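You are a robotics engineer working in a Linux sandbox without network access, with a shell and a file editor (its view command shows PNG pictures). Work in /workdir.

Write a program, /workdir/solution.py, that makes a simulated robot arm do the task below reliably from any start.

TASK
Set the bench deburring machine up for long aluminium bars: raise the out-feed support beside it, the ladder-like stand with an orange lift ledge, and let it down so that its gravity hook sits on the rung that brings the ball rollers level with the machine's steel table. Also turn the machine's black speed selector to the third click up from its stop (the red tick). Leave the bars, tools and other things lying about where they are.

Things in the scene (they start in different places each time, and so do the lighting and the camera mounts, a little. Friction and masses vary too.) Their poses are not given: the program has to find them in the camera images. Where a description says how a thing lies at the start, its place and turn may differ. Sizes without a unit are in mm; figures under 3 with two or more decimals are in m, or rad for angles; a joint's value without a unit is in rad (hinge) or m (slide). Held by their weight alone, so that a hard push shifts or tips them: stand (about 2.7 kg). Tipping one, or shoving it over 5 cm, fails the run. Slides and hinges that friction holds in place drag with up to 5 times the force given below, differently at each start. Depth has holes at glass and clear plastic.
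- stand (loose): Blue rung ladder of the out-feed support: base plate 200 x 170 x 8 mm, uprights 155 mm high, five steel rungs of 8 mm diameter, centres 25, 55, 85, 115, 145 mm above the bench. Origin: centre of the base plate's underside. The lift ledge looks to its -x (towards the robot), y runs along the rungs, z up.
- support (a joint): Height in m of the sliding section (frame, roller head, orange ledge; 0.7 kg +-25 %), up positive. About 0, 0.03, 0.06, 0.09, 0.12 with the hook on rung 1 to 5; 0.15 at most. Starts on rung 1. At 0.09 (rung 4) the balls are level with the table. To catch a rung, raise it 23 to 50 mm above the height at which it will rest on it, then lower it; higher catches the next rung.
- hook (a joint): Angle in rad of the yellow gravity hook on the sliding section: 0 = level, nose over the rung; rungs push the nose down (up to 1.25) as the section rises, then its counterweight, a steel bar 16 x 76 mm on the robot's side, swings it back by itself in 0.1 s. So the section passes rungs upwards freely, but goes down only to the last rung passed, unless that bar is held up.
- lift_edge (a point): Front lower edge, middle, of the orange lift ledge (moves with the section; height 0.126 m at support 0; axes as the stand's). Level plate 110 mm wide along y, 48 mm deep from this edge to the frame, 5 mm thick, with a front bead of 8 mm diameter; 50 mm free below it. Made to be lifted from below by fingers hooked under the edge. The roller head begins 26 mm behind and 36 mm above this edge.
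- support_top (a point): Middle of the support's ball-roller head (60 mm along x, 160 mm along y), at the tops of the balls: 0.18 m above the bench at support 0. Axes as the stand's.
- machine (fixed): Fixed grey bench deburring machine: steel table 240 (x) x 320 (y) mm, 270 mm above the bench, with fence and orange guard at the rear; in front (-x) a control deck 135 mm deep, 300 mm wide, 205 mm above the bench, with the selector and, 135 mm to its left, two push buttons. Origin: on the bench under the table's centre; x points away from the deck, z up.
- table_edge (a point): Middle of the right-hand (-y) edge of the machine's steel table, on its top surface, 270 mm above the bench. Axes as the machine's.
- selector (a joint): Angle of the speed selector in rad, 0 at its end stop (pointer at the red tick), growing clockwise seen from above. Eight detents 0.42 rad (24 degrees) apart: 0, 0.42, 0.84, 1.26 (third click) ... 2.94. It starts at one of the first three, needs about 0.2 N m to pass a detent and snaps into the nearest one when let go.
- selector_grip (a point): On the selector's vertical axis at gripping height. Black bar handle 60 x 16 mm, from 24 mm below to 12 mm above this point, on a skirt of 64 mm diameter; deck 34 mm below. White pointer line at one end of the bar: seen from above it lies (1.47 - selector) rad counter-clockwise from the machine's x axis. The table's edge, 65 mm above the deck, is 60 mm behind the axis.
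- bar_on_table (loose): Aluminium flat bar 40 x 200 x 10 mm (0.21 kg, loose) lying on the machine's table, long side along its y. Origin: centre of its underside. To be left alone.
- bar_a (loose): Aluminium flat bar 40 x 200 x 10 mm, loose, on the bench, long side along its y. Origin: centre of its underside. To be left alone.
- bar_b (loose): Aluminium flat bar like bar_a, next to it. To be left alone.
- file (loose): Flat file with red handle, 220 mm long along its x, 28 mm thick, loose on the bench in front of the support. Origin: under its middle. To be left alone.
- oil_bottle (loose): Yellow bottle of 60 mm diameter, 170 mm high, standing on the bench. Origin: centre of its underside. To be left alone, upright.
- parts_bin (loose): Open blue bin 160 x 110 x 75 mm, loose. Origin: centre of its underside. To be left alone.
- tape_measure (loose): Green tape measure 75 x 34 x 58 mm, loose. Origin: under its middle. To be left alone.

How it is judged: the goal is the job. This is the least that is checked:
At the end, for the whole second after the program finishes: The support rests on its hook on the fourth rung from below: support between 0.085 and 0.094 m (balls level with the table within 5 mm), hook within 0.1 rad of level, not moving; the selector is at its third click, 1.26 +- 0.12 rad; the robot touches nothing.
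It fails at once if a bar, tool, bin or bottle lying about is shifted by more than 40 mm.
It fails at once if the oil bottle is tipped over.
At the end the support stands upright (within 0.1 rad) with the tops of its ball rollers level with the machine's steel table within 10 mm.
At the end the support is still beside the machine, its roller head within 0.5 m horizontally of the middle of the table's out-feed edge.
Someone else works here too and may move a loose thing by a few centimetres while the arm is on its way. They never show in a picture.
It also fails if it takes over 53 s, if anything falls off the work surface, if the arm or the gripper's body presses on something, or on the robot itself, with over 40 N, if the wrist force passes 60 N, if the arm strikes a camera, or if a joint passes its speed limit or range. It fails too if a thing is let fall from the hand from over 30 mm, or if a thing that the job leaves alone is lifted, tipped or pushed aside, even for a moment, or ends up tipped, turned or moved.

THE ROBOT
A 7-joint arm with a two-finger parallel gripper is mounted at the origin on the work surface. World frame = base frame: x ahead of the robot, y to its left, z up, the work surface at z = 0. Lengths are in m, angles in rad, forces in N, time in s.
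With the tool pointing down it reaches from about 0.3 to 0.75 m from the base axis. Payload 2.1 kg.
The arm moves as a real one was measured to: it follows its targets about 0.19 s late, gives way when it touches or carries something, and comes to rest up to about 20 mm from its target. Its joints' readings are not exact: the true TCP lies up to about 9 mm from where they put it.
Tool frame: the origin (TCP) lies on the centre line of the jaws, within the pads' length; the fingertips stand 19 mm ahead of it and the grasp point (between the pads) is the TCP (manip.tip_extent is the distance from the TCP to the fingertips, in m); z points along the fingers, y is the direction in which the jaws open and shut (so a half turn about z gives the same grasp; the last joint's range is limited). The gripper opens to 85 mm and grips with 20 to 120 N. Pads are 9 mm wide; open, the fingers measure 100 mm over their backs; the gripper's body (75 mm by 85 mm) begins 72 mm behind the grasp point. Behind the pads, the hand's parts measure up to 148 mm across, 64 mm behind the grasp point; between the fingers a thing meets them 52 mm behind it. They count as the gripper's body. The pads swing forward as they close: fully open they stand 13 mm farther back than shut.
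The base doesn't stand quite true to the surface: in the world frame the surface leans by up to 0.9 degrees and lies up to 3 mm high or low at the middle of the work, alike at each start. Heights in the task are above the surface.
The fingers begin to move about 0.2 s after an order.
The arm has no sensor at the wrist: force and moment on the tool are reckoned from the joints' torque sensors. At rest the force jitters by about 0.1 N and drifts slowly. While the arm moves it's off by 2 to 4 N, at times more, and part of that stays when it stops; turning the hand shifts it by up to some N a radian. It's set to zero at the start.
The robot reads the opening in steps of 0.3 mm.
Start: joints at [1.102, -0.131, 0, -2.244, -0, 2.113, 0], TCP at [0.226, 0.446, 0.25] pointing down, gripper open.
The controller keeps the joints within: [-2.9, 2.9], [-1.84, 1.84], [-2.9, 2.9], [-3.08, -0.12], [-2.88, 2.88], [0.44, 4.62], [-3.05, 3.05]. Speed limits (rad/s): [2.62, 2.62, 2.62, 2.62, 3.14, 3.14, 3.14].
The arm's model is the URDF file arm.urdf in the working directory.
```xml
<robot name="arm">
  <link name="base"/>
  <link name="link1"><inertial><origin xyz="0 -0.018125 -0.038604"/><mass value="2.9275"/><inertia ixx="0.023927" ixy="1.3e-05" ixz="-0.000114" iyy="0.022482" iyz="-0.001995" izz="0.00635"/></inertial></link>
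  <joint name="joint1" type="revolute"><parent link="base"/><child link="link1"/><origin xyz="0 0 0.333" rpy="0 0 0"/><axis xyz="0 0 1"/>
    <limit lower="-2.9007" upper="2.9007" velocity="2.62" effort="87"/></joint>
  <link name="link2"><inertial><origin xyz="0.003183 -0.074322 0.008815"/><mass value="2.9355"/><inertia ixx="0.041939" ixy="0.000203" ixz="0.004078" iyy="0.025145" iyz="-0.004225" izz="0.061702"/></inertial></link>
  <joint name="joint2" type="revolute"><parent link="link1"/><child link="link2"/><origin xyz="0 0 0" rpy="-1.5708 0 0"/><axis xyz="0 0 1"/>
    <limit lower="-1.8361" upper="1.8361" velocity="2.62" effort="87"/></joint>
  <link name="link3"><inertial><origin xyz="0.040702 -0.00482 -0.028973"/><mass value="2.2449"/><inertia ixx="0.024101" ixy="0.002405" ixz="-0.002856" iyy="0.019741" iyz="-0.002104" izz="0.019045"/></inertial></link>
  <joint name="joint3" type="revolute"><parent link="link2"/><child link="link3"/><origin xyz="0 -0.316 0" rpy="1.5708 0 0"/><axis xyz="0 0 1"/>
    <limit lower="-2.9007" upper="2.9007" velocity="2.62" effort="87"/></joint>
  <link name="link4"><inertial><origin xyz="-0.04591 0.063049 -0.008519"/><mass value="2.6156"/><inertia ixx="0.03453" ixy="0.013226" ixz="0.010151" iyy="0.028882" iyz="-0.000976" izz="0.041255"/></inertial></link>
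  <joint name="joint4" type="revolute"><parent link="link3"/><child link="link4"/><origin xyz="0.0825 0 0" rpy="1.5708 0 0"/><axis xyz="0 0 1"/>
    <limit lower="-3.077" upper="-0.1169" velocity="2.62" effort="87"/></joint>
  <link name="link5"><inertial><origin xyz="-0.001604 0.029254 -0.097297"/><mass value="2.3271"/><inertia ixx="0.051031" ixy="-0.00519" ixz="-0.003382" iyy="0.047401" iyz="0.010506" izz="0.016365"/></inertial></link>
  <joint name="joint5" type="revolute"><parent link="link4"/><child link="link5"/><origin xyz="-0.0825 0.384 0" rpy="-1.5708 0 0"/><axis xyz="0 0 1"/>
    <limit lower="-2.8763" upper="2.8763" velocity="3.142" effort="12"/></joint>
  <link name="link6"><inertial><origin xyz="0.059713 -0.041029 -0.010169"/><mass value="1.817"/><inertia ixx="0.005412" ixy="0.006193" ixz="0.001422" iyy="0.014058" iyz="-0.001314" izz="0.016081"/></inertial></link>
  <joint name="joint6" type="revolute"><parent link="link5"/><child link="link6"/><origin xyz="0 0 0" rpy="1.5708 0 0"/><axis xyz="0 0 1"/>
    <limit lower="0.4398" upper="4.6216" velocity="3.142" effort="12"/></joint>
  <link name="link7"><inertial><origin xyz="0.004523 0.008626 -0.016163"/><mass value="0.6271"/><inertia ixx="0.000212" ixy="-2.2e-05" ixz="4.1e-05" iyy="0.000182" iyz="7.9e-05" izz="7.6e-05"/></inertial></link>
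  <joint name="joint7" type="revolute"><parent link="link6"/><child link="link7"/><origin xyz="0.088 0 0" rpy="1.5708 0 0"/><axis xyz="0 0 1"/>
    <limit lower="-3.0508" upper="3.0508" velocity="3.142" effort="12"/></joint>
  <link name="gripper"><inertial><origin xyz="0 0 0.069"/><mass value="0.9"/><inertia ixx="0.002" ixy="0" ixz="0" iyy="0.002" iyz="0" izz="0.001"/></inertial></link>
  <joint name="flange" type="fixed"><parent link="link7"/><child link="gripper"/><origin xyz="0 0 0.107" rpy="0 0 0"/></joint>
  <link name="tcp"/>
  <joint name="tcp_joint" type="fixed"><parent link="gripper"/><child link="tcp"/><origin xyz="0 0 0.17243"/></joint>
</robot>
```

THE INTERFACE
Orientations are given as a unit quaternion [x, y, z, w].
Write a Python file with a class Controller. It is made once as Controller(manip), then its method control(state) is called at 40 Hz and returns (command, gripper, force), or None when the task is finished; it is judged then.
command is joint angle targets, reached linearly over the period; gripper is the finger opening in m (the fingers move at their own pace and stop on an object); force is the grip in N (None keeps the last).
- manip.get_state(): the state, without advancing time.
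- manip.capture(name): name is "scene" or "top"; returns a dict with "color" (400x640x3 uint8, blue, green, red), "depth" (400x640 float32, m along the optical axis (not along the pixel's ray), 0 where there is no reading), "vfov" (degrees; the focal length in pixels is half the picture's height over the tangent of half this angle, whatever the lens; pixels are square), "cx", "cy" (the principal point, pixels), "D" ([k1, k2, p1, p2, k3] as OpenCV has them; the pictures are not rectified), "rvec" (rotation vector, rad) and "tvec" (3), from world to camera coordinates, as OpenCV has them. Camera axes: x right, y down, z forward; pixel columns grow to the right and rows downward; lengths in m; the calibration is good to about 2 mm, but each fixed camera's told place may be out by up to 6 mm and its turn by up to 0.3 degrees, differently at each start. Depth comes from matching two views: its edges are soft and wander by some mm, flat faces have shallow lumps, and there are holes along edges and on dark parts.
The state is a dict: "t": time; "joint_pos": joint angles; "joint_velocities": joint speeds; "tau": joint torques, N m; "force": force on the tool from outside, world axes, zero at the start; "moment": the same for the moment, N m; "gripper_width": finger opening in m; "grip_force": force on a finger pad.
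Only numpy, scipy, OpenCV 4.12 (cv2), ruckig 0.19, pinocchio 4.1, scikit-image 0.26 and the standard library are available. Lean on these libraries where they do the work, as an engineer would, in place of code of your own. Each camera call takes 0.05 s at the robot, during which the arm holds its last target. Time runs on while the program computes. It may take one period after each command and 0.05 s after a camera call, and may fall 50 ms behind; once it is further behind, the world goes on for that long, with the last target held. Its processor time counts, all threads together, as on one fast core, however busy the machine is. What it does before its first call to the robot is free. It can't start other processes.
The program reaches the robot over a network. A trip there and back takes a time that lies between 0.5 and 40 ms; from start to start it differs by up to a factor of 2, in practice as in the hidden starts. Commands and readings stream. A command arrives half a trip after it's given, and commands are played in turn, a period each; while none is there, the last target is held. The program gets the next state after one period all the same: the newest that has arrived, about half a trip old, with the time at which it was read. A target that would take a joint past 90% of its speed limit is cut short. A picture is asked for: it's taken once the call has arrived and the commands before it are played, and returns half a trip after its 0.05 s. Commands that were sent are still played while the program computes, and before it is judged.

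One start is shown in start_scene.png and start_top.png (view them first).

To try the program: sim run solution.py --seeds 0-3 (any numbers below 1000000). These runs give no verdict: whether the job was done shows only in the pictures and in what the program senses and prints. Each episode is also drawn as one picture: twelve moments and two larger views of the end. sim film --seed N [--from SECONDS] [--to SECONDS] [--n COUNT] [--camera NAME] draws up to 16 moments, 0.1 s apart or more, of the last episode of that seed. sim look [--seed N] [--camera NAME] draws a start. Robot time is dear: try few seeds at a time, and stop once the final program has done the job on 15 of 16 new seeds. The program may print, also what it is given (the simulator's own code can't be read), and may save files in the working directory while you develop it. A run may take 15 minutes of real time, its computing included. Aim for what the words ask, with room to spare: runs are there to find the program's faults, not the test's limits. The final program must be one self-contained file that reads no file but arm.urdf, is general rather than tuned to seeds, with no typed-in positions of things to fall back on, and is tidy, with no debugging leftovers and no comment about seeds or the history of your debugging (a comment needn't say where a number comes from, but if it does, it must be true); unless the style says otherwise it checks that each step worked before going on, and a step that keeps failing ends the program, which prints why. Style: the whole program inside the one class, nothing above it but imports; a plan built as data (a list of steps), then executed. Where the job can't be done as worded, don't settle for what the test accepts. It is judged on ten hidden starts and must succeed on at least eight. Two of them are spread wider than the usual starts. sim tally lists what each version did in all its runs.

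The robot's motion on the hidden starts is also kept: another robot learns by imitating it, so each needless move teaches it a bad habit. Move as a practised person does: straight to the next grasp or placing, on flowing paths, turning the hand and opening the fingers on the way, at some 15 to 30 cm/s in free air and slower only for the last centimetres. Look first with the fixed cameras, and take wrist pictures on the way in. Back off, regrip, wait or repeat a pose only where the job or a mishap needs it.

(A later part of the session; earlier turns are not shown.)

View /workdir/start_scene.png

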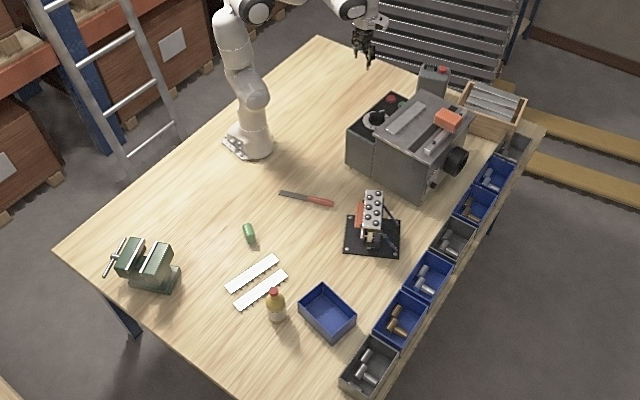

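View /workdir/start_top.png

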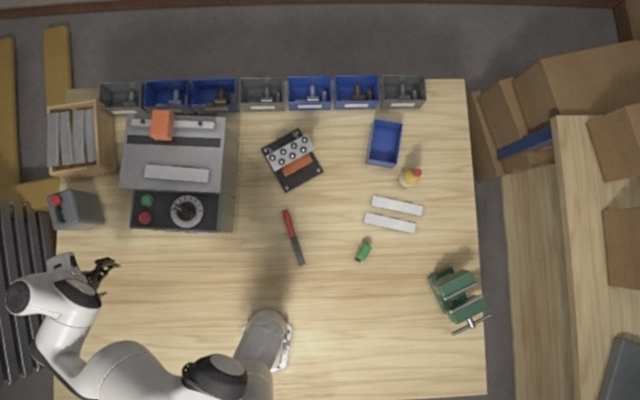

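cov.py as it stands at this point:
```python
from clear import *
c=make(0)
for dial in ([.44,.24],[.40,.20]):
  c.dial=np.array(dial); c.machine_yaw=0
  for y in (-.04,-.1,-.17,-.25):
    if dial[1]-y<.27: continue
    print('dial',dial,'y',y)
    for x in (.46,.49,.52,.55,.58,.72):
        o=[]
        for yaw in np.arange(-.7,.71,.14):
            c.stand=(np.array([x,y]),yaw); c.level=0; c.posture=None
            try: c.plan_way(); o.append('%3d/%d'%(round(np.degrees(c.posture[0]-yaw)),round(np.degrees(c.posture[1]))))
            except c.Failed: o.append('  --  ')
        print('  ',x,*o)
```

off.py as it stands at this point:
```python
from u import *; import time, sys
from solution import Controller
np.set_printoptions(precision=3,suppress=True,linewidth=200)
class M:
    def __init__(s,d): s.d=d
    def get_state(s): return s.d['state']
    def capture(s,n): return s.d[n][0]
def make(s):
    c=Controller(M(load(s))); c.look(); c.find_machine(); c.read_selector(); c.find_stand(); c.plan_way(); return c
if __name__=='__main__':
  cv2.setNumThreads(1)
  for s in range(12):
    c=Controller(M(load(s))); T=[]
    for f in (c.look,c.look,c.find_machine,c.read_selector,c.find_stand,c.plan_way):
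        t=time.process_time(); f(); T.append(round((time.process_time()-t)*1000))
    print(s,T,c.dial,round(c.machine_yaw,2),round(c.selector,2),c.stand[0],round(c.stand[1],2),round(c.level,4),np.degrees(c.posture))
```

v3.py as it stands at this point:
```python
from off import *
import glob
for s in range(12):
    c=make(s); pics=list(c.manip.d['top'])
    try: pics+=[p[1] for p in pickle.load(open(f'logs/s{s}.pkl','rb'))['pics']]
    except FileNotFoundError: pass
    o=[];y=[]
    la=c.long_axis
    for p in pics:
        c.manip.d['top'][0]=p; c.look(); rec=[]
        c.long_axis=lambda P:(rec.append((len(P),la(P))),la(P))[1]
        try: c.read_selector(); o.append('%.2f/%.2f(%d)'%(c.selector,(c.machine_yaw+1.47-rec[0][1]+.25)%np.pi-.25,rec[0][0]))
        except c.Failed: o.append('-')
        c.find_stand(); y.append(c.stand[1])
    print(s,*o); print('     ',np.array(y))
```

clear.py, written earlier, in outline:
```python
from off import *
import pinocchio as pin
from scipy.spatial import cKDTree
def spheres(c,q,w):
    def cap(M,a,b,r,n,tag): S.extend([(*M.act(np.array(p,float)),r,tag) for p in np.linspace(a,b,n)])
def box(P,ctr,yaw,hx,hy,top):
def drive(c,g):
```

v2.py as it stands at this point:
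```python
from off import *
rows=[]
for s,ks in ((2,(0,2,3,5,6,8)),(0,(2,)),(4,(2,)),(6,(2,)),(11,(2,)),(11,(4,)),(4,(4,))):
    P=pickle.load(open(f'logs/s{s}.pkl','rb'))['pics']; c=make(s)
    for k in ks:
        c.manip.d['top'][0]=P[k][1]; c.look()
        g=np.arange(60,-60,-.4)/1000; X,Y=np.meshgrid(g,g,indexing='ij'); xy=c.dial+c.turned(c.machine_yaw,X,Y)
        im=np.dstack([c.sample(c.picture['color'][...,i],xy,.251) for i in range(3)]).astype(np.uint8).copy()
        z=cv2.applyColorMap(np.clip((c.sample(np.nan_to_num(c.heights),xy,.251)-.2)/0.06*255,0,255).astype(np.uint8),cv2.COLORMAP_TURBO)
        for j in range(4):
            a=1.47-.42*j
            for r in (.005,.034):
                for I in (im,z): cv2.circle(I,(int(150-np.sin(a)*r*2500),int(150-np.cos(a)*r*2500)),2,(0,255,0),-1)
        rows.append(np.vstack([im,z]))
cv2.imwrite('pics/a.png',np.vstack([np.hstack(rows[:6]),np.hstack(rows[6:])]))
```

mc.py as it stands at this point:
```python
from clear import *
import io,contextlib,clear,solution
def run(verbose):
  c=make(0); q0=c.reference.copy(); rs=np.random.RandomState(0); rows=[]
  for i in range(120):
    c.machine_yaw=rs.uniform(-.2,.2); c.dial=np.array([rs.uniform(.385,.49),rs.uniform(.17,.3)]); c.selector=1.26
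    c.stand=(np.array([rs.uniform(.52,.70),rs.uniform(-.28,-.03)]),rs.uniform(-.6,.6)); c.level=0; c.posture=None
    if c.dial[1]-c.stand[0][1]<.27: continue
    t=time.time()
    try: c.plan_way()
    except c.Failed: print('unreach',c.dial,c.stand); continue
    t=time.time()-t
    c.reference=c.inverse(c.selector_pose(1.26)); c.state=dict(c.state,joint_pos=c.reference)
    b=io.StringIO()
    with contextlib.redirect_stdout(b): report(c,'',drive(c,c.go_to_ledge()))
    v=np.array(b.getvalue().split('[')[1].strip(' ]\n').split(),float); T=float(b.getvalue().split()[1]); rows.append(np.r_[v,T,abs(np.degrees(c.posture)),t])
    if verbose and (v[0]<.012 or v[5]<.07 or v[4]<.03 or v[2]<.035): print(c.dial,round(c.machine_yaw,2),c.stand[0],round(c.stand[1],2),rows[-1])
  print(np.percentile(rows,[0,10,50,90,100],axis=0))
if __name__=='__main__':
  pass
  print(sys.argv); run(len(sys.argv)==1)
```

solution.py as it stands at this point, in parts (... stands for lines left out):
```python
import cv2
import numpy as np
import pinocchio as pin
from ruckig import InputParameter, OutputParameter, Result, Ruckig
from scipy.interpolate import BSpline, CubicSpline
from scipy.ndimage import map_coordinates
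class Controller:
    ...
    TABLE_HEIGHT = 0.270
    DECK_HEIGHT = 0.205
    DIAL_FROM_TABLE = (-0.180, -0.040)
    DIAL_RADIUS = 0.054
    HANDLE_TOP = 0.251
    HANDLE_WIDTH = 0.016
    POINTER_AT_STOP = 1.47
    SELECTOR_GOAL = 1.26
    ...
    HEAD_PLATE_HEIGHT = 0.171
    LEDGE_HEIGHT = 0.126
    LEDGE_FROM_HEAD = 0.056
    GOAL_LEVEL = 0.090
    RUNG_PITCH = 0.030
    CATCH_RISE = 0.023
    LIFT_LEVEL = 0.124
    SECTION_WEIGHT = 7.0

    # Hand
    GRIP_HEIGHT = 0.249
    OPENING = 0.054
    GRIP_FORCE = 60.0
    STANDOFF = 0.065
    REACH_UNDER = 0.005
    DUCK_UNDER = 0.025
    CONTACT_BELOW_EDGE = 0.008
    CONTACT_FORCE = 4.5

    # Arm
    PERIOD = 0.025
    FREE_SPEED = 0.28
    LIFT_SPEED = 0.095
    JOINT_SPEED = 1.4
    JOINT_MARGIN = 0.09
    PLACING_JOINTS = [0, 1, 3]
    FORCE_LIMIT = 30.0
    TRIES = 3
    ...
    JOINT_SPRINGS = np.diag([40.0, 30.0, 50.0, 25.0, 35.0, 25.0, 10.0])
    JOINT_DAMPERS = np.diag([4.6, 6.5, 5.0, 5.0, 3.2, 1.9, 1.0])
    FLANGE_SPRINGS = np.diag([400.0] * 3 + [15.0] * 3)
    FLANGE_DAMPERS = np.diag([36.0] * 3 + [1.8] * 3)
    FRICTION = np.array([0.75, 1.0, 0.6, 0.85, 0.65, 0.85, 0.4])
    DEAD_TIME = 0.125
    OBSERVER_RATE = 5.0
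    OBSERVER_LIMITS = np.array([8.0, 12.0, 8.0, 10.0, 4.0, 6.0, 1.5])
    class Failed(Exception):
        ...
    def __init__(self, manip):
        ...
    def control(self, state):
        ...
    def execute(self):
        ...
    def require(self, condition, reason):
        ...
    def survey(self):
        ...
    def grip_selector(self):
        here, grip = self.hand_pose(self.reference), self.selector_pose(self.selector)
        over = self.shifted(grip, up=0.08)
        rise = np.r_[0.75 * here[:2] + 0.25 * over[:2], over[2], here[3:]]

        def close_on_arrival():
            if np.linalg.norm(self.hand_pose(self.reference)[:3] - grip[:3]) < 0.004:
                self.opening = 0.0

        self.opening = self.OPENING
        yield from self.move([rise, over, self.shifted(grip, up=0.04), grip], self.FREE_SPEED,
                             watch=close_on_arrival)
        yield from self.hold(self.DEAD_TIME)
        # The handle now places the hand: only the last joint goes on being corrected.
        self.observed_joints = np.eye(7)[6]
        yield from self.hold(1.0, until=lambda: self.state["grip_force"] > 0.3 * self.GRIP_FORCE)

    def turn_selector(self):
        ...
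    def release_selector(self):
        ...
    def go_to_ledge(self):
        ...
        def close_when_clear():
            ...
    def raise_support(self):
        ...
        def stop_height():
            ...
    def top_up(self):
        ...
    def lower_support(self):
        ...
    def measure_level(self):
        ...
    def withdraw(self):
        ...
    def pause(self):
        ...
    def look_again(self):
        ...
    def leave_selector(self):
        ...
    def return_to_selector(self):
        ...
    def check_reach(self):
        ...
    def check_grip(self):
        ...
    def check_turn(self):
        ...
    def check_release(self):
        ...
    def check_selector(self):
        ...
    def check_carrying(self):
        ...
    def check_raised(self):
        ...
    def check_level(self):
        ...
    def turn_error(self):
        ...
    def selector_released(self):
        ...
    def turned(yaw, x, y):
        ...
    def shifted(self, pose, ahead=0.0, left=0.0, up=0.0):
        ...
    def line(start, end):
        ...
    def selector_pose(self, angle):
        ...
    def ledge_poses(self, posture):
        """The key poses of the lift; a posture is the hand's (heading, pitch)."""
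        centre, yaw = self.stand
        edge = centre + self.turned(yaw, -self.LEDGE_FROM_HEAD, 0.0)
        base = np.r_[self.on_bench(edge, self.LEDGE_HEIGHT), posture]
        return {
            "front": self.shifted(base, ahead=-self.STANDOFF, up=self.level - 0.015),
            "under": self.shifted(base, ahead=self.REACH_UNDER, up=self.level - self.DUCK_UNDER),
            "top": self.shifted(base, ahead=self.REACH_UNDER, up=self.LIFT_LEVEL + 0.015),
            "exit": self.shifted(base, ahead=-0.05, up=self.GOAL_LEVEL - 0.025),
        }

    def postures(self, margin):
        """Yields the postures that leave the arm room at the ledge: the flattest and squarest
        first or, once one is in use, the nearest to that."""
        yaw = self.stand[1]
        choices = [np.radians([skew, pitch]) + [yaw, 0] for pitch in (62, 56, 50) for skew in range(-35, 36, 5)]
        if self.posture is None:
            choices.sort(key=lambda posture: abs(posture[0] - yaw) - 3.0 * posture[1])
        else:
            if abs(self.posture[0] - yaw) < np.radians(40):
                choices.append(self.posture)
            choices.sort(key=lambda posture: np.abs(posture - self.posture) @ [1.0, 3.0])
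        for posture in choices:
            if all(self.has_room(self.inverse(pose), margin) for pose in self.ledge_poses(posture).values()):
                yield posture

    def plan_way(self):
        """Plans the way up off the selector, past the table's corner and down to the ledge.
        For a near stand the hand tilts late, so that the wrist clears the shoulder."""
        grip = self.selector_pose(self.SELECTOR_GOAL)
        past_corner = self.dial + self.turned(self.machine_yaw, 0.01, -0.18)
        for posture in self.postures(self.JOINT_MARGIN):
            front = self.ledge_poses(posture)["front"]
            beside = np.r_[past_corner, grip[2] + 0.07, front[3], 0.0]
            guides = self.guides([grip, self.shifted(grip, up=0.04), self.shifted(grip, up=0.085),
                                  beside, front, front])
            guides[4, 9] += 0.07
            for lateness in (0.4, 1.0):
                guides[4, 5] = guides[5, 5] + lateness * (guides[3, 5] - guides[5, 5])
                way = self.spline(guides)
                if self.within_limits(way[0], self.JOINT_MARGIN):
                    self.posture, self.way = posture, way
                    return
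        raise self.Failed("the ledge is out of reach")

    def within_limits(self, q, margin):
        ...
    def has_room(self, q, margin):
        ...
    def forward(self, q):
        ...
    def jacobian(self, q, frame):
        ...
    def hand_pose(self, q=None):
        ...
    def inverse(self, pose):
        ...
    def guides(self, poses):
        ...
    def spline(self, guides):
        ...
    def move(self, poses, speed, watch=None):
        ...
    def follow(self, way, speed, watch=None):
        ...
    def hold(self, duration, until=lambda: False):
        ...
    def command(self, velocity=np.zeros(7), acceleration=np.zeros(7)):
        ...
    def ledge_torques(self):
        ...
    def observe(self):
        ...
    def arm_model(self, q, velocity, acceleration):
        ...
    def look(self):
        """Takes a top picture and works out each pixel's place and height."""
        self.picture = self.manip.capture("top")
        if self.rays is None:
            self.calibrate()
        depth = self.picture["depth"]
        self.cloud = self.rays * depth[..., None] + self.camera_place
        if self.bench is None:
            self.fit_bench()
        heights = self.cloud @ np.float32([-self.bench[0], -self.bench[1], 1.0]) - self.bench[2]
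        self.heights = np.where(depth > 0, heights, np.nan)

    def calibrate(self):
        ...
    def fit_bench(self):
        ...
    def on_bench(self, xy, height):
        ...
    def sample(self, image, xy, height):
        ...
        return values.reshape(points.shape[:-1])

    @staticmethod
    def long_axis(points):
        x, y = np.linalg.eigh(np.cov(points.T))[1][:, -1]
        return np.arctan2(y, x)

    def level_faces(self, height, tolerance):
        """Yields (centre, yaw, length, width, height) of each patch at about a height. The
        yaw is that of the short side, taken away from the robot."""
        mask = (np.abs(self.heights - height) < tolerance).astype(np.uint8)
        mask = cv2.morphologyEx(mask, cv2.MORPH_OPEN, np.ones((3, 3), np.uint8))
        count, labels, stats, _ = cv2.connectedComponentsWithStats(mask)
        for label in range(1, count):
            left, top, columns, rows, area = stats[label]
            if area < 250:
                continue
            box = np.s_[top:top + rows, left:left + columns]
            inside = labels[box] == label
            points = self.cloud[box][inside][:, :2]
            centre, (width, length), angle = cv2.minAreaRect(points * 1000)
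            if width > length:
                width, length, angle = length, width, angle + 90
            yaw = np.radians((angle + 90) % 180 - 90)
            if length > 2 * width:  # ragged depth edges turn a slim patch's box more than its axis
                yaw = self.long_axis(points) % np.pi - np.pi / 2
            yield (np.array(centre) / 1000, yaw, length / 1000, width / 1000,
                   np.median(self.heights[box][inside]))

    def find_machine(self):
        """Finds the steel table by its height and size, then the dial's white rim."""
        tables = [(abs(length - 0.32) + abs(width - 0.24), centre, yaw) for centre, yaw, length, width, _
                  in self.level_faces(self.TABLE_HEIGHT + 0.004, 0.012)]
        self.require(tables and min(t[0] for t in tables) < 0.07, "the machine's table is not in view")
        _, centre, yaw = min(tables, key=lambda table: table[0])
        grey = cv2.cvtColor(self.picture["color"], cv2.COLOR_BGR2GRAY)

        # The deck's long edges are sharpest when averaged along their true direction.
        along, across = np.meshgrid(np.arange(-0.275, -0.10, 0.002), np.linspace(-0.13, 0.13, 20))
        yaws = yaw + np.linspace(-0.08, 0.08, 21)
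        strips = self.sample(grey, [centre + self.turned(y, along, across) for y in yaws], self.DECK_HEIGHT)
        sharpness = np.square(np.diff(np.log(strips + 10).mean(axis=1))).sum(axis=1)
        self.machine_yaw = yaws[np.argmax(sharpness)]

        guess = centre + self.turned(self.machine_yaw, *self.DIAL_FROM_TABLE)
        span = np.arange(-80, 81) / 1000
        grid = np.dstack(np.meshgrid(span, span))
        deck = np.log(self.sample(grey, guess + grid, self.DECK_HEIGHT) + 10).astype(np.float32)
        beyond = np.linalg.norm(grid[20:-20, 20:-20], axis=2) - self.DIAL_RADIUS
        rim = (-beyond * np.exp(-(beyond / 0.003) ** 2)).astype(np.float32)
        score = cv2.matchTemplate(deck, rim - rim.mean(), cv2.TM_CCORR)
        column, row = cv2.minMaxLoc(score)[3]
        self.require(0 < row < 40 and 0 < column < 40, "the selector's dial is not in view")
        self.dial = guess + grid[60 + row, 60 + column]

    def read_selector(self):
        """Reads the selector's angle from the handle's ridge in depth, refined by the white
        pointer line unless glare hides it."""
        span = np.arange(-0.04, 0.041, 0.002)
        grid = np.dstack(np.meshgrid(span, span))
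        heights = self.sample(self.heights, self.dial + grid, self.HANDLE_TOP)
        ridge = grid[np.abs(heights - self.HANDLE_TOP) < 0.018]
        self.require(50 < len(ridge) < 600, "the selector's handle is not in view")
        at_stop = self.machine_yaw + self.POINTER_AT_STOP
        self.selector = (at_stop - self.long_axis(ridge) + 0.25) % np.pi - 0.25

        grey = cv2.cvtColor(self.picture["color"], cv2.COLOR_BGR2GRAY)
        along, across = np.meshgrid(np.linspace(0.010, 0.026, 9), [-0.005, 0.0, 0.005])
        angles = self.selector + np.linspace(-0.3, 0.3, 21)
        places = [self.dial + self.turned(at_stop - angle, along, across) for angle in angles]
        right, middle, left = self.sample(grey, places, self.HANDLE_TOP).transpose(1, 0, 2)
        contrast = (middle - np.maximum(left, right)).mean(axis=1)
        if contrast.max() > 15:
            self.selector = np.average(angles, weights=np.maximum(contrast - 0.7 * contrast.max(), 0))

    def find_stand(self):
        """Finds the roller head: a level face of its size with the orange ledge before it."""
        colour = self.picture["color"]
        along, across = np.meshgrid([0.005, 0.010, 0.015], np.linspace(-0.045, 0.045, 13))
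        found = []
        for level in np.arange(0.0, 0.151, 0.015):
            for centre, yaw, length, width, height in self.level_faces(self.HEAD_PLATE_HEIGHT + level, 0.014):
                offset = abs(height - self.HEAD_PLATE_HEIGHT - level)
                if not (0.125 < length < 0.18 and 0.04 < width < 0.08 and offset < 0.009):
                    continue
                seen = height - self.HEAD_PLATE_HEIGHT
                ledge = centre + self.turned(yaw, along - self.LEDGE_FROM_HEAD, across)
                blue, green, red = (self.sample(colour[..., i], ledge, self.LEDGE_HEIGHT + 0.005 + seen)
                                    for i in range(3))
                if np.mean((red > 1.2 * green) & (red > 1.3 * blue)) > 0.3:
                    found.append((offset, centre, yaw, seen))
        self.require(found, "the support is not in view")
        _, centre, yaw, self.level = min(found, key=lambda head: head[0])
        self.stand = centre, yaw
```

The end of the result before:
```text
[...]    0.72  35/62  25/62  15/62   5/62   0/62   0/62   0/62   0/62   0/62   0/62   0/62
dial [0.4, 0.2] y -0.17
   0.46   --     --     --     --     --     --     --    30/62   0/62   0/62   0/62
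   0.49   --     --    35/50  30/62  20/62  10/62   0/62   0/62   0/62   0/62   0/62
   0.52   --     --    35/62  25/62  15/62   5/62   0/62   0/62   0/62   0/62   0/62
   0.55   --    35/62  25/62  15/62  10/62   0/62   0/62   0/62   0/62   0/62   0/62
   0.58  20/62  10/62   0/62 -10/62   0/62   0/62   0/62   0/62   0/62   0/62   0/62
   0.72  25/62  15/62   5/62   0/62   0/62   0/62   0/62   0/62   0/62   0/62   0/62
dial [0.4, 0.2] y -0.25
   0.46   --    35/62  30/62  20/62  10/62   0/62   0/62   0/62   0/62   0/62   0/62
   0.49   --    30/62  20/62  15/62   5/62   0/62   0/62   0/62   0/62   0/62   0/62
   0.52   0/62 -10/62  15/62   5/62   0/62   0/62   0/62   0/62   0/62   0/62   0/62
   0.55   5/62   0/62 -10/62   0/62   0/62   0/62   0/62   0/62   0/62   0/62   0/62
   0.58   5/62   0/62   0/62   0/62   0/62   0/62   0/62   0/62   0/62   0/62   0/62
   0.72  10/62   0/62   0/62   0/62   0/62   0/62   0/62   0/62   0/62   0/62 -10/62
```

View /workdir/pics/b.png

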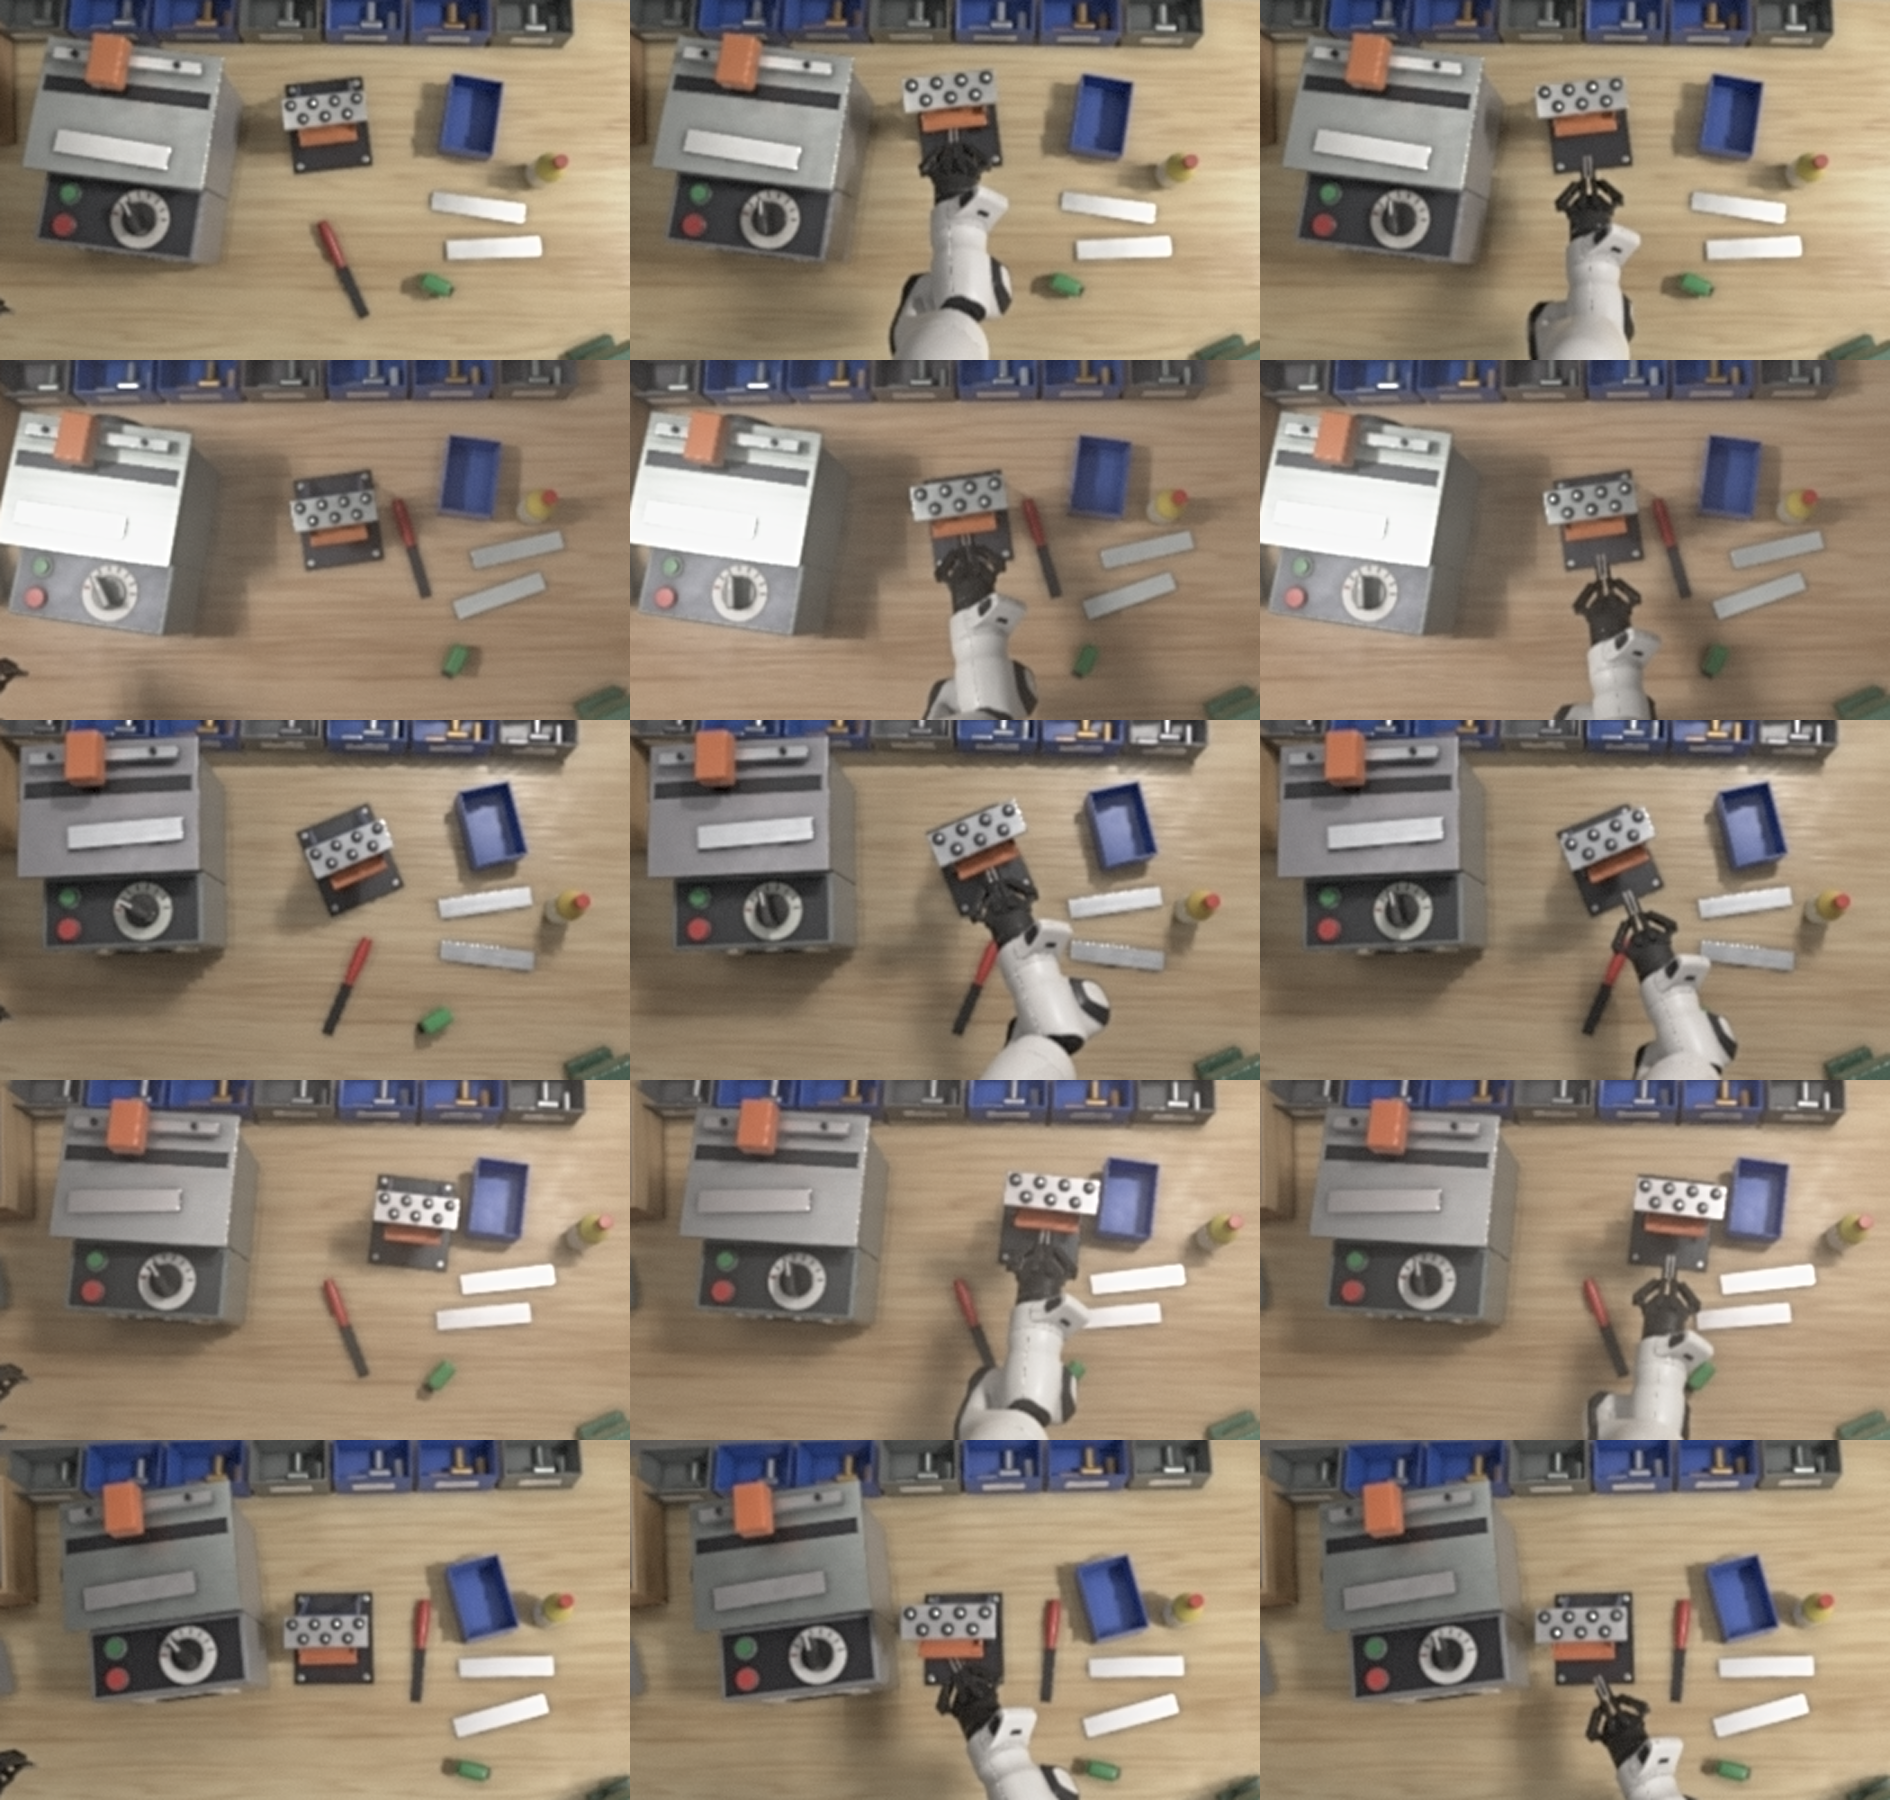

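```bash
cd /workdir; python3 - <<'E'
s=open('solution.py').read()
def rep(a,b,n=1):
    global s
    assert s.count(a)>=1,a
    s=s.replace(a,b)
rep('''        edge = centre + self.turned(yaw, -self.LEDGE_FROM_HEAD, 0.0)
''','''        # An oblique hand takes the ledge nearer its own side and reaches further in.
        skew = posture[0] - yaw
        edge = centre + self.turned(yaw, -self.LEDGE_FROM_HEAD, -0.025 * np.sin(skew))
        reach = self.TIPS_UNDER_LEDGE / np.cos(skew) - self.manip.tip_extent * np.sin(posture[1])
''')
rep('ahead=self.REACH_UNDER','ahead=reach'); rep('REACH_UNDER = 0.005','TIPS_UNDER_LEDGE = 0.021')
rep('range(-35, 36, 5)','range(-50, 51, 5)'); rep('np.radians(40)','np.radians(54)')
rep('''        choices = [np.radians([skew, pitch]) + [yaw, 0] for pitch in (62, 56, 50) for skew in range(-50, 51, 5)]''','''        choices = [np.radians([skew, pitch]) + [yaw, 0]
                   for pitch in (62, 56, 50) for skew in range(-50, 51, 5)]''')
open('solution.py','w').write(s)
E
sed -i 's/^class M:/class M:\n    tip_extent=.019/' off.py; OMP_NUM_THREADS=1 python3 cov.py | head -21; sed -i 's/uniform(.52,.70)/uniform(.48,.70)/; s/abs(np.degrees(c.posture))/abs(np.degrees(c.posture-[c.stand[1],0]))/; s/range(120)/range(200)/' mc.py;  OMP_NUM_THREADS=1 python3 mc.py
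cat > v2.py <<'E'
from off import *
rows=[]
for s,ks in ((13,(0,2,3,4)),(2,(0,2)),):
    P=pickle.load(open(f'logs/s{s}.pkl','rb'))['pics']; c=Controller(M(dict(load(0),top=[P[0][1]]))); c.survey(); print(c.machine_yaw,[f[1] for f in c.level_faces(.274,.012)])
    for k in ks:
        c.manip.d['top'][0]=P[k][1]; c.look(); c.read_selector(); print(c.selector)
        g=np.arange(75,-75,-.5)/1000; X,Y=np.meshgrid(g,g,indexing='ij'); xy=c.dial+c.turned(c.machine_yaw,X,Y)
        im=np.dstack([c.sample(c.picture['color'][...,i],xy,.251) for i in range(3)]).astype(np.uint8).copy()
        z=cv2.applyColorMap(np.clip((c.sample(np.nan_to_num(c.heights),xy,.251)-.2)/0.06*255,0,255).astype(np.uint8),cv2.COLORMAP_TURBO)
        for j in range(5):
            a=1.47-.42*j
            for r in (.005,.034):
                for I in (im,z): cv2.circle(I,(int(150-np.sin(a)*r*2000),int(150-np.cos(a)*r*2000)),2,(0,255,0),-1)
        rows.append(np.vstack([im,z]))
cv2.imwrite('pics/a.png',np.hstack(rows))
E
python3 v2.py
```

View /workdir/pics/a.png

```text
dial [0.44, 0.24] y -0.04
   0.46   --     --     --     --     --     --     --     --    50/56  35/62  20/62
   0.49   --     --     --     --     --    40/62  30/62  20/62  10/62   0/62   0/62
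   0.52   --     --    50/56  45/62  35/62  25/62  15/62  10/62   0/62   0/62   0/62
   0.55   --    50/50  45/62  35/62  30/62  20/62  10/62   0/62   0/62   0/62   0/62
   0.58  50/50  45/62  35/62  30/62  20/62  10/62   0/62   0/62   0/62   0/62   0/62
   0.72  35/62  30/62  20/62  10/62   0/62   0/62   0/62   0/62   0/62   0/62   0/62
dial [0.44, 0.24] y -0.1
   0.46   --     --     --     --     --     --     --    45/62  30/62  15/62   5/62
   0.49   --     --     --    45/62  35/62  25/62  15/62   5/62   0/62   0/62   0/62
   0.52   --    50/62  45/62  35/62  25/62  15/62  10/62   0/62   0/62   0/62   0/62
   0.55  50/50  45/62  35/62  30/62  20/62  10/62   0/62   0/62   0/62   0/62   0/62
   0.58  20/62  10/62   5/56  -5/62  10/62   5/62   0/62   0/62   0/62   0/62   0/62
   0.72  25/62  20/62  10/62   0/62   0/62   0/62   0/62   0/62   0/62   0/62   0/62
dial [0.44, 0.24] y -0.17
   0.46   --     --     --     --     --    35/62  20/62   5/62   0/62   0/62   0/62
   0.49   --    45/62  40/62  30/62  20/62  10/62   0/62   0/62   0/62   0/62   0/62
   0.52   0/62  40/62  30/62 -25/62  15/62   5/62   0/62   0/62   0/62   0/62   0/62
   0.55   5/62   0/62 -10/62  15/62   5/62   0/62   0/62   0/62   0/62   0/62   0/62
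   0.58  10/62   0/62   0/62 -10/62   0/62   0/62   0/62   0/62   0/62   0/62   0/62
   0.72  15/62   5/62   0/62   0/62   0/62   0/62   0/62   0/62   0/62   0/62   0/62
['mc.py']
[0.482 0.179] 0.03 [ 0.499 -0.275] 0.4 [ 0.015  0.016  0.019  0.093  0.082  0.256  3.6    0.    62.     0.006]
[0.423 0.244] -0.07 [ 0.576 -0.033] -0.48 [ 0.015  0.016  0.029  0.105  0.052  0.134  3.5   45.    62.     0.028]
unreach [0.387 0.278] (array([ 0.481, -0.111]), -0.27599043216940217)
[0.409 0.215] 0.12 [ 0.684 -0.104] -0.56 [ 0.011  0.016  0.043  0.104  0.158  0.292  3.    20.    62.     0.008]
[0.462 0.203] 0.18 [ 0.527 -0.15 ] -0.57 [ 0.015  0.016  0.029  0.106  0.053  0.145  3.6   45.    62.     0.036]
[0.416 0.201] 0.18 [ 0.502 -0.276] 0.52 [ 0.015  0.016  0.018  0.091  0.072  0.214  3.8    0.    62.     0.006]
[0.452 0.218] -0.0 [ 0.51  -0.074] -0.37 [ 0.015  0.016  0.029  0.106  0.036  0.095  3.6   45.    62.     0.043]
unreach [0.391 0.264] (array([ 0.483, -0.087]), -0.42366402551954996)
[0.457 0.206] 0.01 [ 0.508 -0.182] 0.55 [ 0.015  0.016  0.024  0.095  0.063  0.189  3.6    0.    62.     0.006]
[0.47  0.236] 0.08 [ 0.553 -0.082] -0.48 [ 0.015  0.016  0.029  0.106  0.051  0.146  3.6   45.    62.     0.029]
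[0.49  0.217] -0.08 [ 0.584 -0.185] 0.58 [ 0.015  0.016  0.032  0.091  0.11   0.346  3.5    0.    62.     0.007]
[0.391 0.231] 0.14 [ 0.505 -0.166] 0.58 [ 0.015  0.016  0.03   0.095  0.044  0.113  3.6    0.    62.     0.007]
[0.472 0.264] 0.02 [ 0.488 -0.087] -0.34 [ 0.015  0.016  0.024  0.161  0.029  0.091  3.7   50.    50.     0.148]
[0.386 0.233] -0.09 [ 0.536 -0.074] -0.32 [ 0.015  0.016  0.032  0.106  0.054  0.138  3.6   40.    62.     0.037]
[0.401 0.17 ] 0.14 [ 0.687 -0.21 ] -0.38 [ 0.005  0.016  0.048  0.105  0.183  0.351  3.1    0.    62.     0.008]
[0.452 0.268] -0.16 [ 0.514 -0.173] 0.47 [ 0.015  0.016  0.032  0.098  0.048  0.121  3.6    0.    62.     0.008]
[[ 0.005  0.016  0.018  0.09   0.029  0.09   3.     0.    50.     0.006]
 [ 0.015  0.016  0.038  0.093  0.044  0.103  3.1    0.    62.     0.006]
 [ 0.015  0.016  0.047  0.105  0.091  0.196  3.5    0.    62.     0.008]
 [ 0.015  0.016  0.048  0.107  0.156  0.395  3.9   25.    62.     0.024]
 [ 0.015  0.016  0.048  0.161  0.208  0.499  4.4   50.    62.     0.148]]
-0.14823766878777406 [np.float64(-0.14023766878777405)]
0.9723476957272978
1.4323894836027655
1.4325164707552427
1.430504485434397
-0.13522320552780737 [np.float64(-0.14322320552780737)]
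0.7707146526259248
1.203268838955621
```

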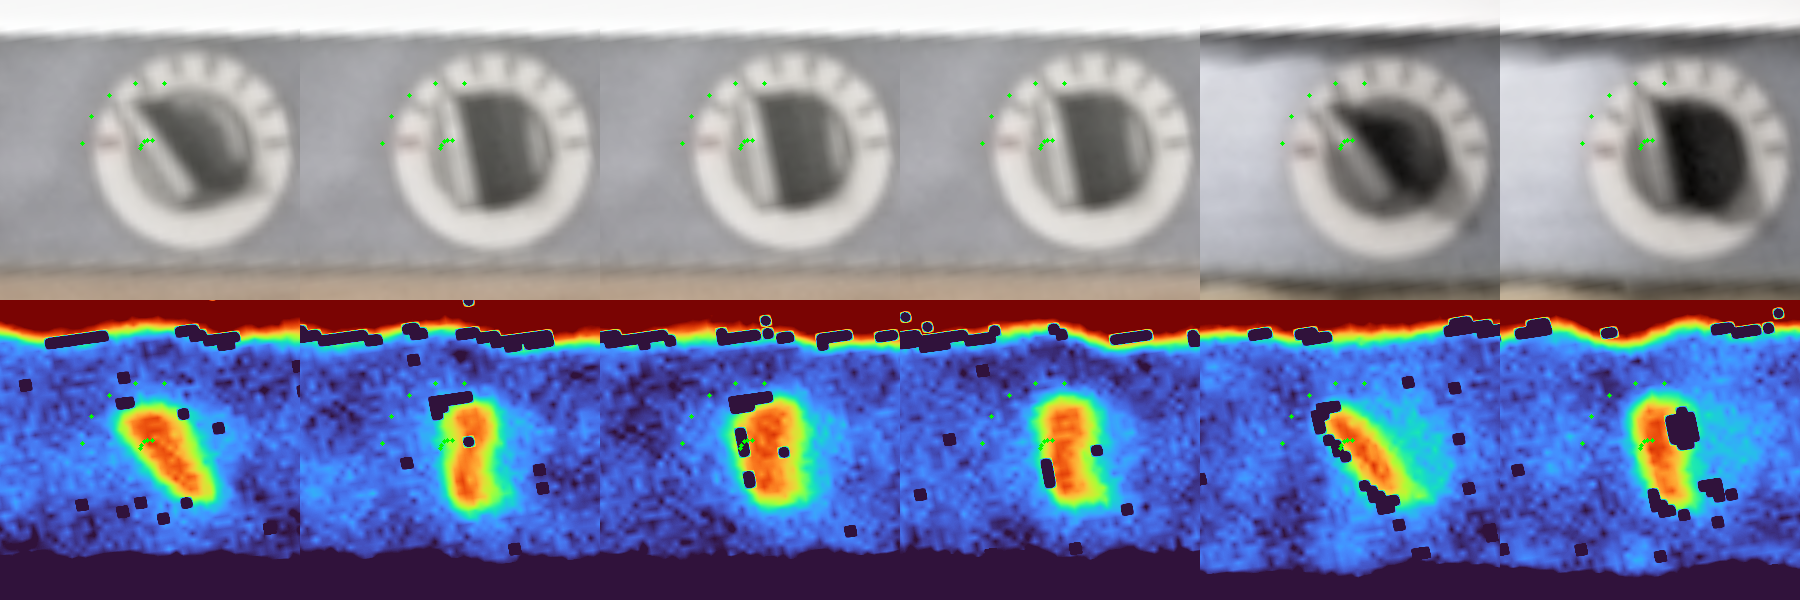

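```bash
cd /workdir; python3 - <<'E'
s=open('solution.py').read()
def rep(a,b,n=1):
    global s
    assert s.count(a)>=1,a
    s=s.replace(a,b)
a=s.index('        at_stop = self.machine_yaw'); b=s.index('    def find_stand(')
s=s[:a]+'''        direction = self.edge_direction(self.dial, self.HANDLE_TOP, self.long_axis(ridge), 0.3,
                                        np.linspace(-0.012, 0.022, 18), np.linspace(-0.008, 0.010, 13))
        self.selector = (self.machine_yaw + self.POINTER_AT_STOP - direction + 0.25) % np.pi - 0.25

'''+s[b:]
rep('''refined by the white
        pointer line unless glare hides it."""''','''refined by the edges
        of its pointer line or, under glare, of the handle itself."""''')
a=s.index('        grey = cv2.cvtColor(self.picture["color"], cv2.COLOR_BGR2GRAY)\n\n        # The deck'); b=s.index('        guess = centre')
s=s[:a]+'''        self.machine_yaw = self.edge_direction(centre, self.DECK_HEIGHT, yaw + np.pi / 2, 0.08,
                                               np.linspace(-0.13, 0.13, 20),
                                               np.arange(0.10, 0.275, 0.002)) - np.pi / 2

'''+s[b:]
rep('np.log(self.sample(grey, guess + grid, self.DECK_HEIGHT) + 10)','self.sample(self.shade, guess + grid, self.DECK_HEIGHT)')
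rep('''        self.heights = np.where(depth > 0, heights, np.nan)
''','''        self.heights = np.where(depth > 0, heights, np.nan)
        self.shade = np.log(cv2.cvtColor(self.picture["color"], cv2.COLOR_BGR2GRAY) + np.float32(10))
''')
rep('''    def level_faces(''','''    def edge_direction(self, origin, height, guess, spread, along, across):
        """The direction near guess along which a strip of the picture averages to the
        sharpest profile, which is that of the straight edges in it."""
        directions = guess + np.linspace(-spread, spread, 21)
        strips = self.sample(self.shade, [origin + self.turned(direction, *np.meshgrid(along, across))
                                          for direction in directions], height)
        return directions[np.argmax(np.square(np.diff(strips.mean(axis=2))).sum(axis=1))]

    def level_faces(''')
rep('''            guides[4, 9] += 0.07
''','''            guides[4, 7:] = self.shifted(front, ahead=-0.02, up=0.08)[:3]
''')
rep('0.01, -0.18)','0.0, -0.19)')
rep('self.selector_pose(self.selector)','self.selector_pose(max(self.selector, 0.0))')
open('solution.py','w').write(s)
E
cat > v3.py <<'E'
from off import *
import os
for s in range(17):
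    pics=list(load(s)['top']) if s<12 else []
    if os.path.exists(f'logs/s{s}.pkl'): pics+=[p[1] for i,p in enumerate(pickle.load(open(f'logs/s{s}.pkl','rb'))['pics']) if i!=1]
    c=Controller(M(dict(load(0),top=[pics[0]]))); c.survey(); o=[]
    for p in pics:
        c.manip.d['top'][0]=p; c.look()
        try: c.read_selector(); o.append('%.2f'%c.selector)
        except c.Failed: o.append('-')
    print(s,round(c.machine_yaw,3),c.dial,*o)
E
python3 v3.py;  OMP_NUM_THREADS=1 python3 mc.py
```

```text
0 0.061 [0.477 0.257] 0.73 0.74 0.72 1.24 1.21 1.23
1 -0.022 [0.421 0.235] 0.22 -0.08
2 -0.132 [0.454 0.277] 0.73 0.74 0.73 1.13 1.15 1.10
3 -0.095 [0.406 0.237] 0.17 0.18
4 -0.106 [0.446 0.234] 0.48 0.63 0.45 1.15 1.15 1.13
5 -0.138 [0.404 0.243] 0.77 0.78
6 -0.047 [0.474 0.245] 0.05 -0.08 -0.09 1.18 1.17 1.18
7 0.103 [0.429 0.244] 0.61 0.59
8 -0.037 [0.472 0.222] 0.40 0.40
9 0.125 [0.474 0.248] 0.58 0.57
10 0.102 [0.449 0.176] 0.83 0.85
11 -0.108 [0.402 0.285] 0.61 0.58 0.55 1.17 1.18 1.18
12 -0.122 [0.428 0.228] 0.77 1.03 1.03 1.04
13 -0.148 [0.409 0.298] 0.81 1.21 1.17 1.17
14 0.062 [0.452 0.221] 0.45 1.21 1.22 1.21
15 -0.044 [0.445 0.204] 0.79 1.17 1.17 1.17
16 0.104 [0.454 0.16 ] 0.93 1.37 1.38 1.33
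['mc.py']
[0.482 0.179] 0.03 [ 0.499 -0.275] 0.4 [ 0.015  0.016  0.033  0.093  0.073  0.223  3.7    0.    62.     0.009]
[0.423 0.244] -0.07 [ 0.576 -0.033] -0.48 [ 0.015  0.016  0.029  0.105  0.052  0.114  3.5   45.    62.     0.049]
unreach [0.395 0.279] (array([ 0.501, -0.036]), -0.03761855802275815)
unreach [0.387 0.278] (array([ 0.481, -0.111]), -0.27599043216940217)
[0.462 0.203] 0.18 [ 0.527 -0.15 ] -0.57 [ 0.015  0.016  0.029  0.106  0.051  0.122  3.7   45.    62.     0.031]
[0.416 0.201] 0.18 [ 0.502 -0.276] 0.52 [ 0.015  0.016  0.033  0.091  0.065  0.185  3.8    0.    62.     0.009]
[0.452 0.218] -0.0 [ 0.51  -0.074] -0.37 [ 0.015  0.016  0.026  0.106  0.033  0.095  3.7   50.    62.     0.061]
unreach [0.391 0.264] (array([ 0.483, -0.087]), -0.42366402551954996)
[0.47  0.236] 0.08 [ 0.553 -0.082] -0.48 [ 0.015  0.016  0.029  0.106  0.051  0.124  3.6   45.    62.     0.031]
[0.393 0.225] -0.08 [ 0.504 -0.138] -0.3 [ 0.015  0.016  0.032  0.106  0.035  0.103  3.9   40.    62.     0.038]
unreach [0.472 0.264] (array([ 0.488, -0.087]), -0.3397556998907512)
[0.386 0.233] -0.09 [ 0.536 -0.074] -0.32 [ 0.015  0.016  0.032  0.106  0.046  0.111  3.7   40.    62.     0.027]
[0.401 0.17 ] 0.14 [ 0.687 -0.21 ] -0.38 [ 0.005  0.016  0.048  0.105  0.183  0.351  3.1    0.    62.     0.006]
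[[ 0.005  0.016  0.026  0.09   0.03   0.09   3.     0.    62.     0.006]
 [ 0.015  0.016  0.041  0.093  0.045  0.101  3.2    0.    62.     0.006]
 [ 0.015  0.016  0.048  0.105  0.085  0.176  3.5    0.    62.     0.01 ]
 [ 0.015  0.016  0.048  0.106  0.153  0.36   3.9   25.    62.     0.035]
 [ 0.015  0.016  0.048  0.107  0.197  0.467  4.4   50.    62.     0.08 ]]
```

```bash
cd /workdir; python3 - <<'E'
s=open('solution.py').read()
def rep(a,b,n=1):
    global s
    assert s.count(a)>=1,a
    s=s.replace(a,b)
a=s.index('        direction = self.edge_direction(self.dial'); b=s.index('    def find_stand(')
s=s[:a]+'''        coarse = self.long_axis(ridge)

        along, across = np.meshgrid(np.linspace(0.010, 0.026, 9), [-0.005, 0.0, 0.005])
        turns = np.linspace(-0.36, 0.36, 25)
        lines = []
        for end in (coarse, coarse + np.pi):
            places = [self.dial + self.turned(end + turn, along, across) for turn in turns]
            right, middle, left = self.sample(self.grey, places, self.HANDLE_TOP).transpose(1, 0, 2)
            contrast = (middle - np.maximum(left, right)).mean(axis=1)
            if contrast.max() > 15:
                lines.append(np.average(turns, weights=np.maximum(contrast - 0.7 * contrast.max(), 0)))
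        direction = coarse + (np.mean(lines) if lines else 0.0)
        self.selector = (self.machine_yaw + self.POINTER_AT_STOP - direction + 0.25) % np.pi - 0.25

'''+s[b:]
rep('''refined by the edges
        of its pointer line or, under glare, of the handle itself."""''','''refined by any bright
        line along it: the pointer at one end or, under glare, the handle's top at both."""''')
a=s.index('    def edge_direction('); b=s.index('    def level_faces(')
s=s[:a]+s[b:]
a=s.index('        self.machine_yaw = self.edge_direction'); b=s.index('        guess = centre')
s=s[:a]+'''        shade = np.log(self.grey + np.float32(10))

        # The deck's long edges are sharpest when averaged along their true direction.
        ahead, left = np.meshgrid(np.arange(-0.275, -0.10, 0.002), np.linspace(-0.13, 0.13, 20))
        yaws = yaw + np.linspace(-0.08, 0.08, 21)
        strips = self.sample(shade, [centre + self.turned(y, ahead, left) for y in yaws], self.DECK_HEIGHT)
        self.machine_yaw = yaws[np.argmax(np.square(np.diff(strips.mean(axis=1))).sum(axis=1))]

'''+s[b:]
rep('self.sample(self.shade,','self.sample(shade,')
rep('self.shade = np.log(cv2.cvtColor(self.picture["color"], cv2.COLOR_BGR2GRAY) + np.float32(10))','self.grey = cv2.cvtColor(self.picture["color"], cv2.COLOR_BGR2GRAY)')
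rep('self.shifted(front, ahead=-0.02, up=0.08)','self.shifted(front, ahead=-0.015, up=0.08)')
open('solution.py','w').write(s)
E
python3 v3.py; cat > v5.py <<'E'
from clear import *
c=make(0); c.dial=np.array([.401,.17]); c.machine_yaw=.14; c.stand=(np.array([.687,-.21]),-.38); c.posture=None; c.plan_way()
tc=c.dial-c.turned(c.machine_yaw,*c.DIAL_FROM_TABLE)
for q in c.way[0][::6]:
    S=spheres(c,q,.054); a=box(S,tc,c.machine_yaw,.12,.16,.28); b=box(S,tc+c.turned(c.machine_yaw,-.187,0),c.machine_yaw,.068,.15,.207)
    print(c.hand_pose(q),a.min().round(3),S[a.argmin(),4],b.min().round(3),S[b.argmin(),4],b.argmin())
E
python3 v5.py
```

```text
0 0.061 [0.477 0.257] 0.86 0.85 0.86 1.34 1.34 1.34
1 -0.022 [0.421 0.235] -0.01 -0.00
2 -0.132 [0.454 0.277] 0.85 0.85 0.85 1.19 1.18 1.19
3 -0.095 [0.406 0.237] 0.06 0.06
4 -0.106 [0.446 0.234] 0.39 0.40 0.39 1.31 1.31 1.31
5 -0.138 [0.404 0.243] 0.85 0.85
6 -0.047 [0.474 0.245] -0.00 -0.01 -0.01 1.28 1.29 1.29
7 0.103 [0.429 0.244] 0.42 0.43
8 -0.037 [0.472 0.222] 0.36 0.35
9 0.125 [0.474 0.248] 0.41 0.41
10 0.102 [0.449 0.176] 0.85 0.84
11 -0.108 [0.402 0.285] 0.65 0.65 0.66 1.30 1.32 1.30
12 -0.114 [0.428 0.227] 0.85 1.29 1.29 1.29
13 -0.148 [0.409 0.298] 0.86 1.29 1.27 1.27
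14 0.062 [0.452 0.221] 0.40 1.27 1.27 1.27
15 -0.044 [0.445 0.204] 0.86 1.32 1.32 1.32
16 0.104 [0.454 0.16 ] 0.83 1.27 1.27 1.27
[0.401 0.17  0.241 0.35  0.   ] 0.035 2.0 0.015 3.0 33
[0.401 0.17  0.258 0.35  0.   ] 0.044 2.0 0.032 3.0 33
[0.401 0.169 0.273 0.347 0.001] 0.048 3.0 0.047 3.0 33
[0.401 0.167 0.285 0.339 0.001] 0.048 3.0 0.059 3.0 33
[0.402 0.163 0.296 0.324 0.001] 0.048 3.0 0.07 3.0 33
[0.403 0.156 0.304 0.299 0.001] 0.05 3.0 0.078 3.0 33
[0.404 0.147 0.31  0.261 0.002] 0.053 3.0 0.084 3.0 33
[0.406 0.133 0.314 0.208 0.002] 0.056 3.0 0.088 3.0 33
[0.409 0.115 0.316 0.14  0.005] 0.058 3.0 0.09 3.0 33
[0.413 0.094 0.316 0.06  0.014] 0.055 3.0 0.09 3.0 33
[ 0.419  0.069  0.313 -0.027  0.033] 0.049 3.0 0.088 3.0 29
[ 0.427  0.043  0.307 -0.117  0.065] 0.04 3.0 0.082 3.0 29
[ 0.438  0.014  0.298 -0.202  0.112] 0.029 3.0 0.076 3.0 29
[ 0.453 -0.015  0.286 -0.276  0.178] 0.041 3.0 0.08 3.0 29
[ 0.471 -0.046  0.269 -0.332  0.263] 0.058 2.0 0.095 3.0 29
[ 0.491 -0.075  0.249 -0.368  0.366] 0.07 2.0 0.119 3.0 29
[ 0.513 -0.103  0.225 -0.387  0.484] 0.09 2.0 0.125 2.0 24
[ 0.534 -0.128  0.198 -0.393  0.614] 0.112 2.0 0.129 1.0 12
[ 0.553 -0.147  0.168 -0.391  0.756] 0.112 1.0 0.07 1.0 12
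[ 0.567 -0.16   0.135 -0.385  0.919] 0.107 1.0 0.012 1.0 12
```

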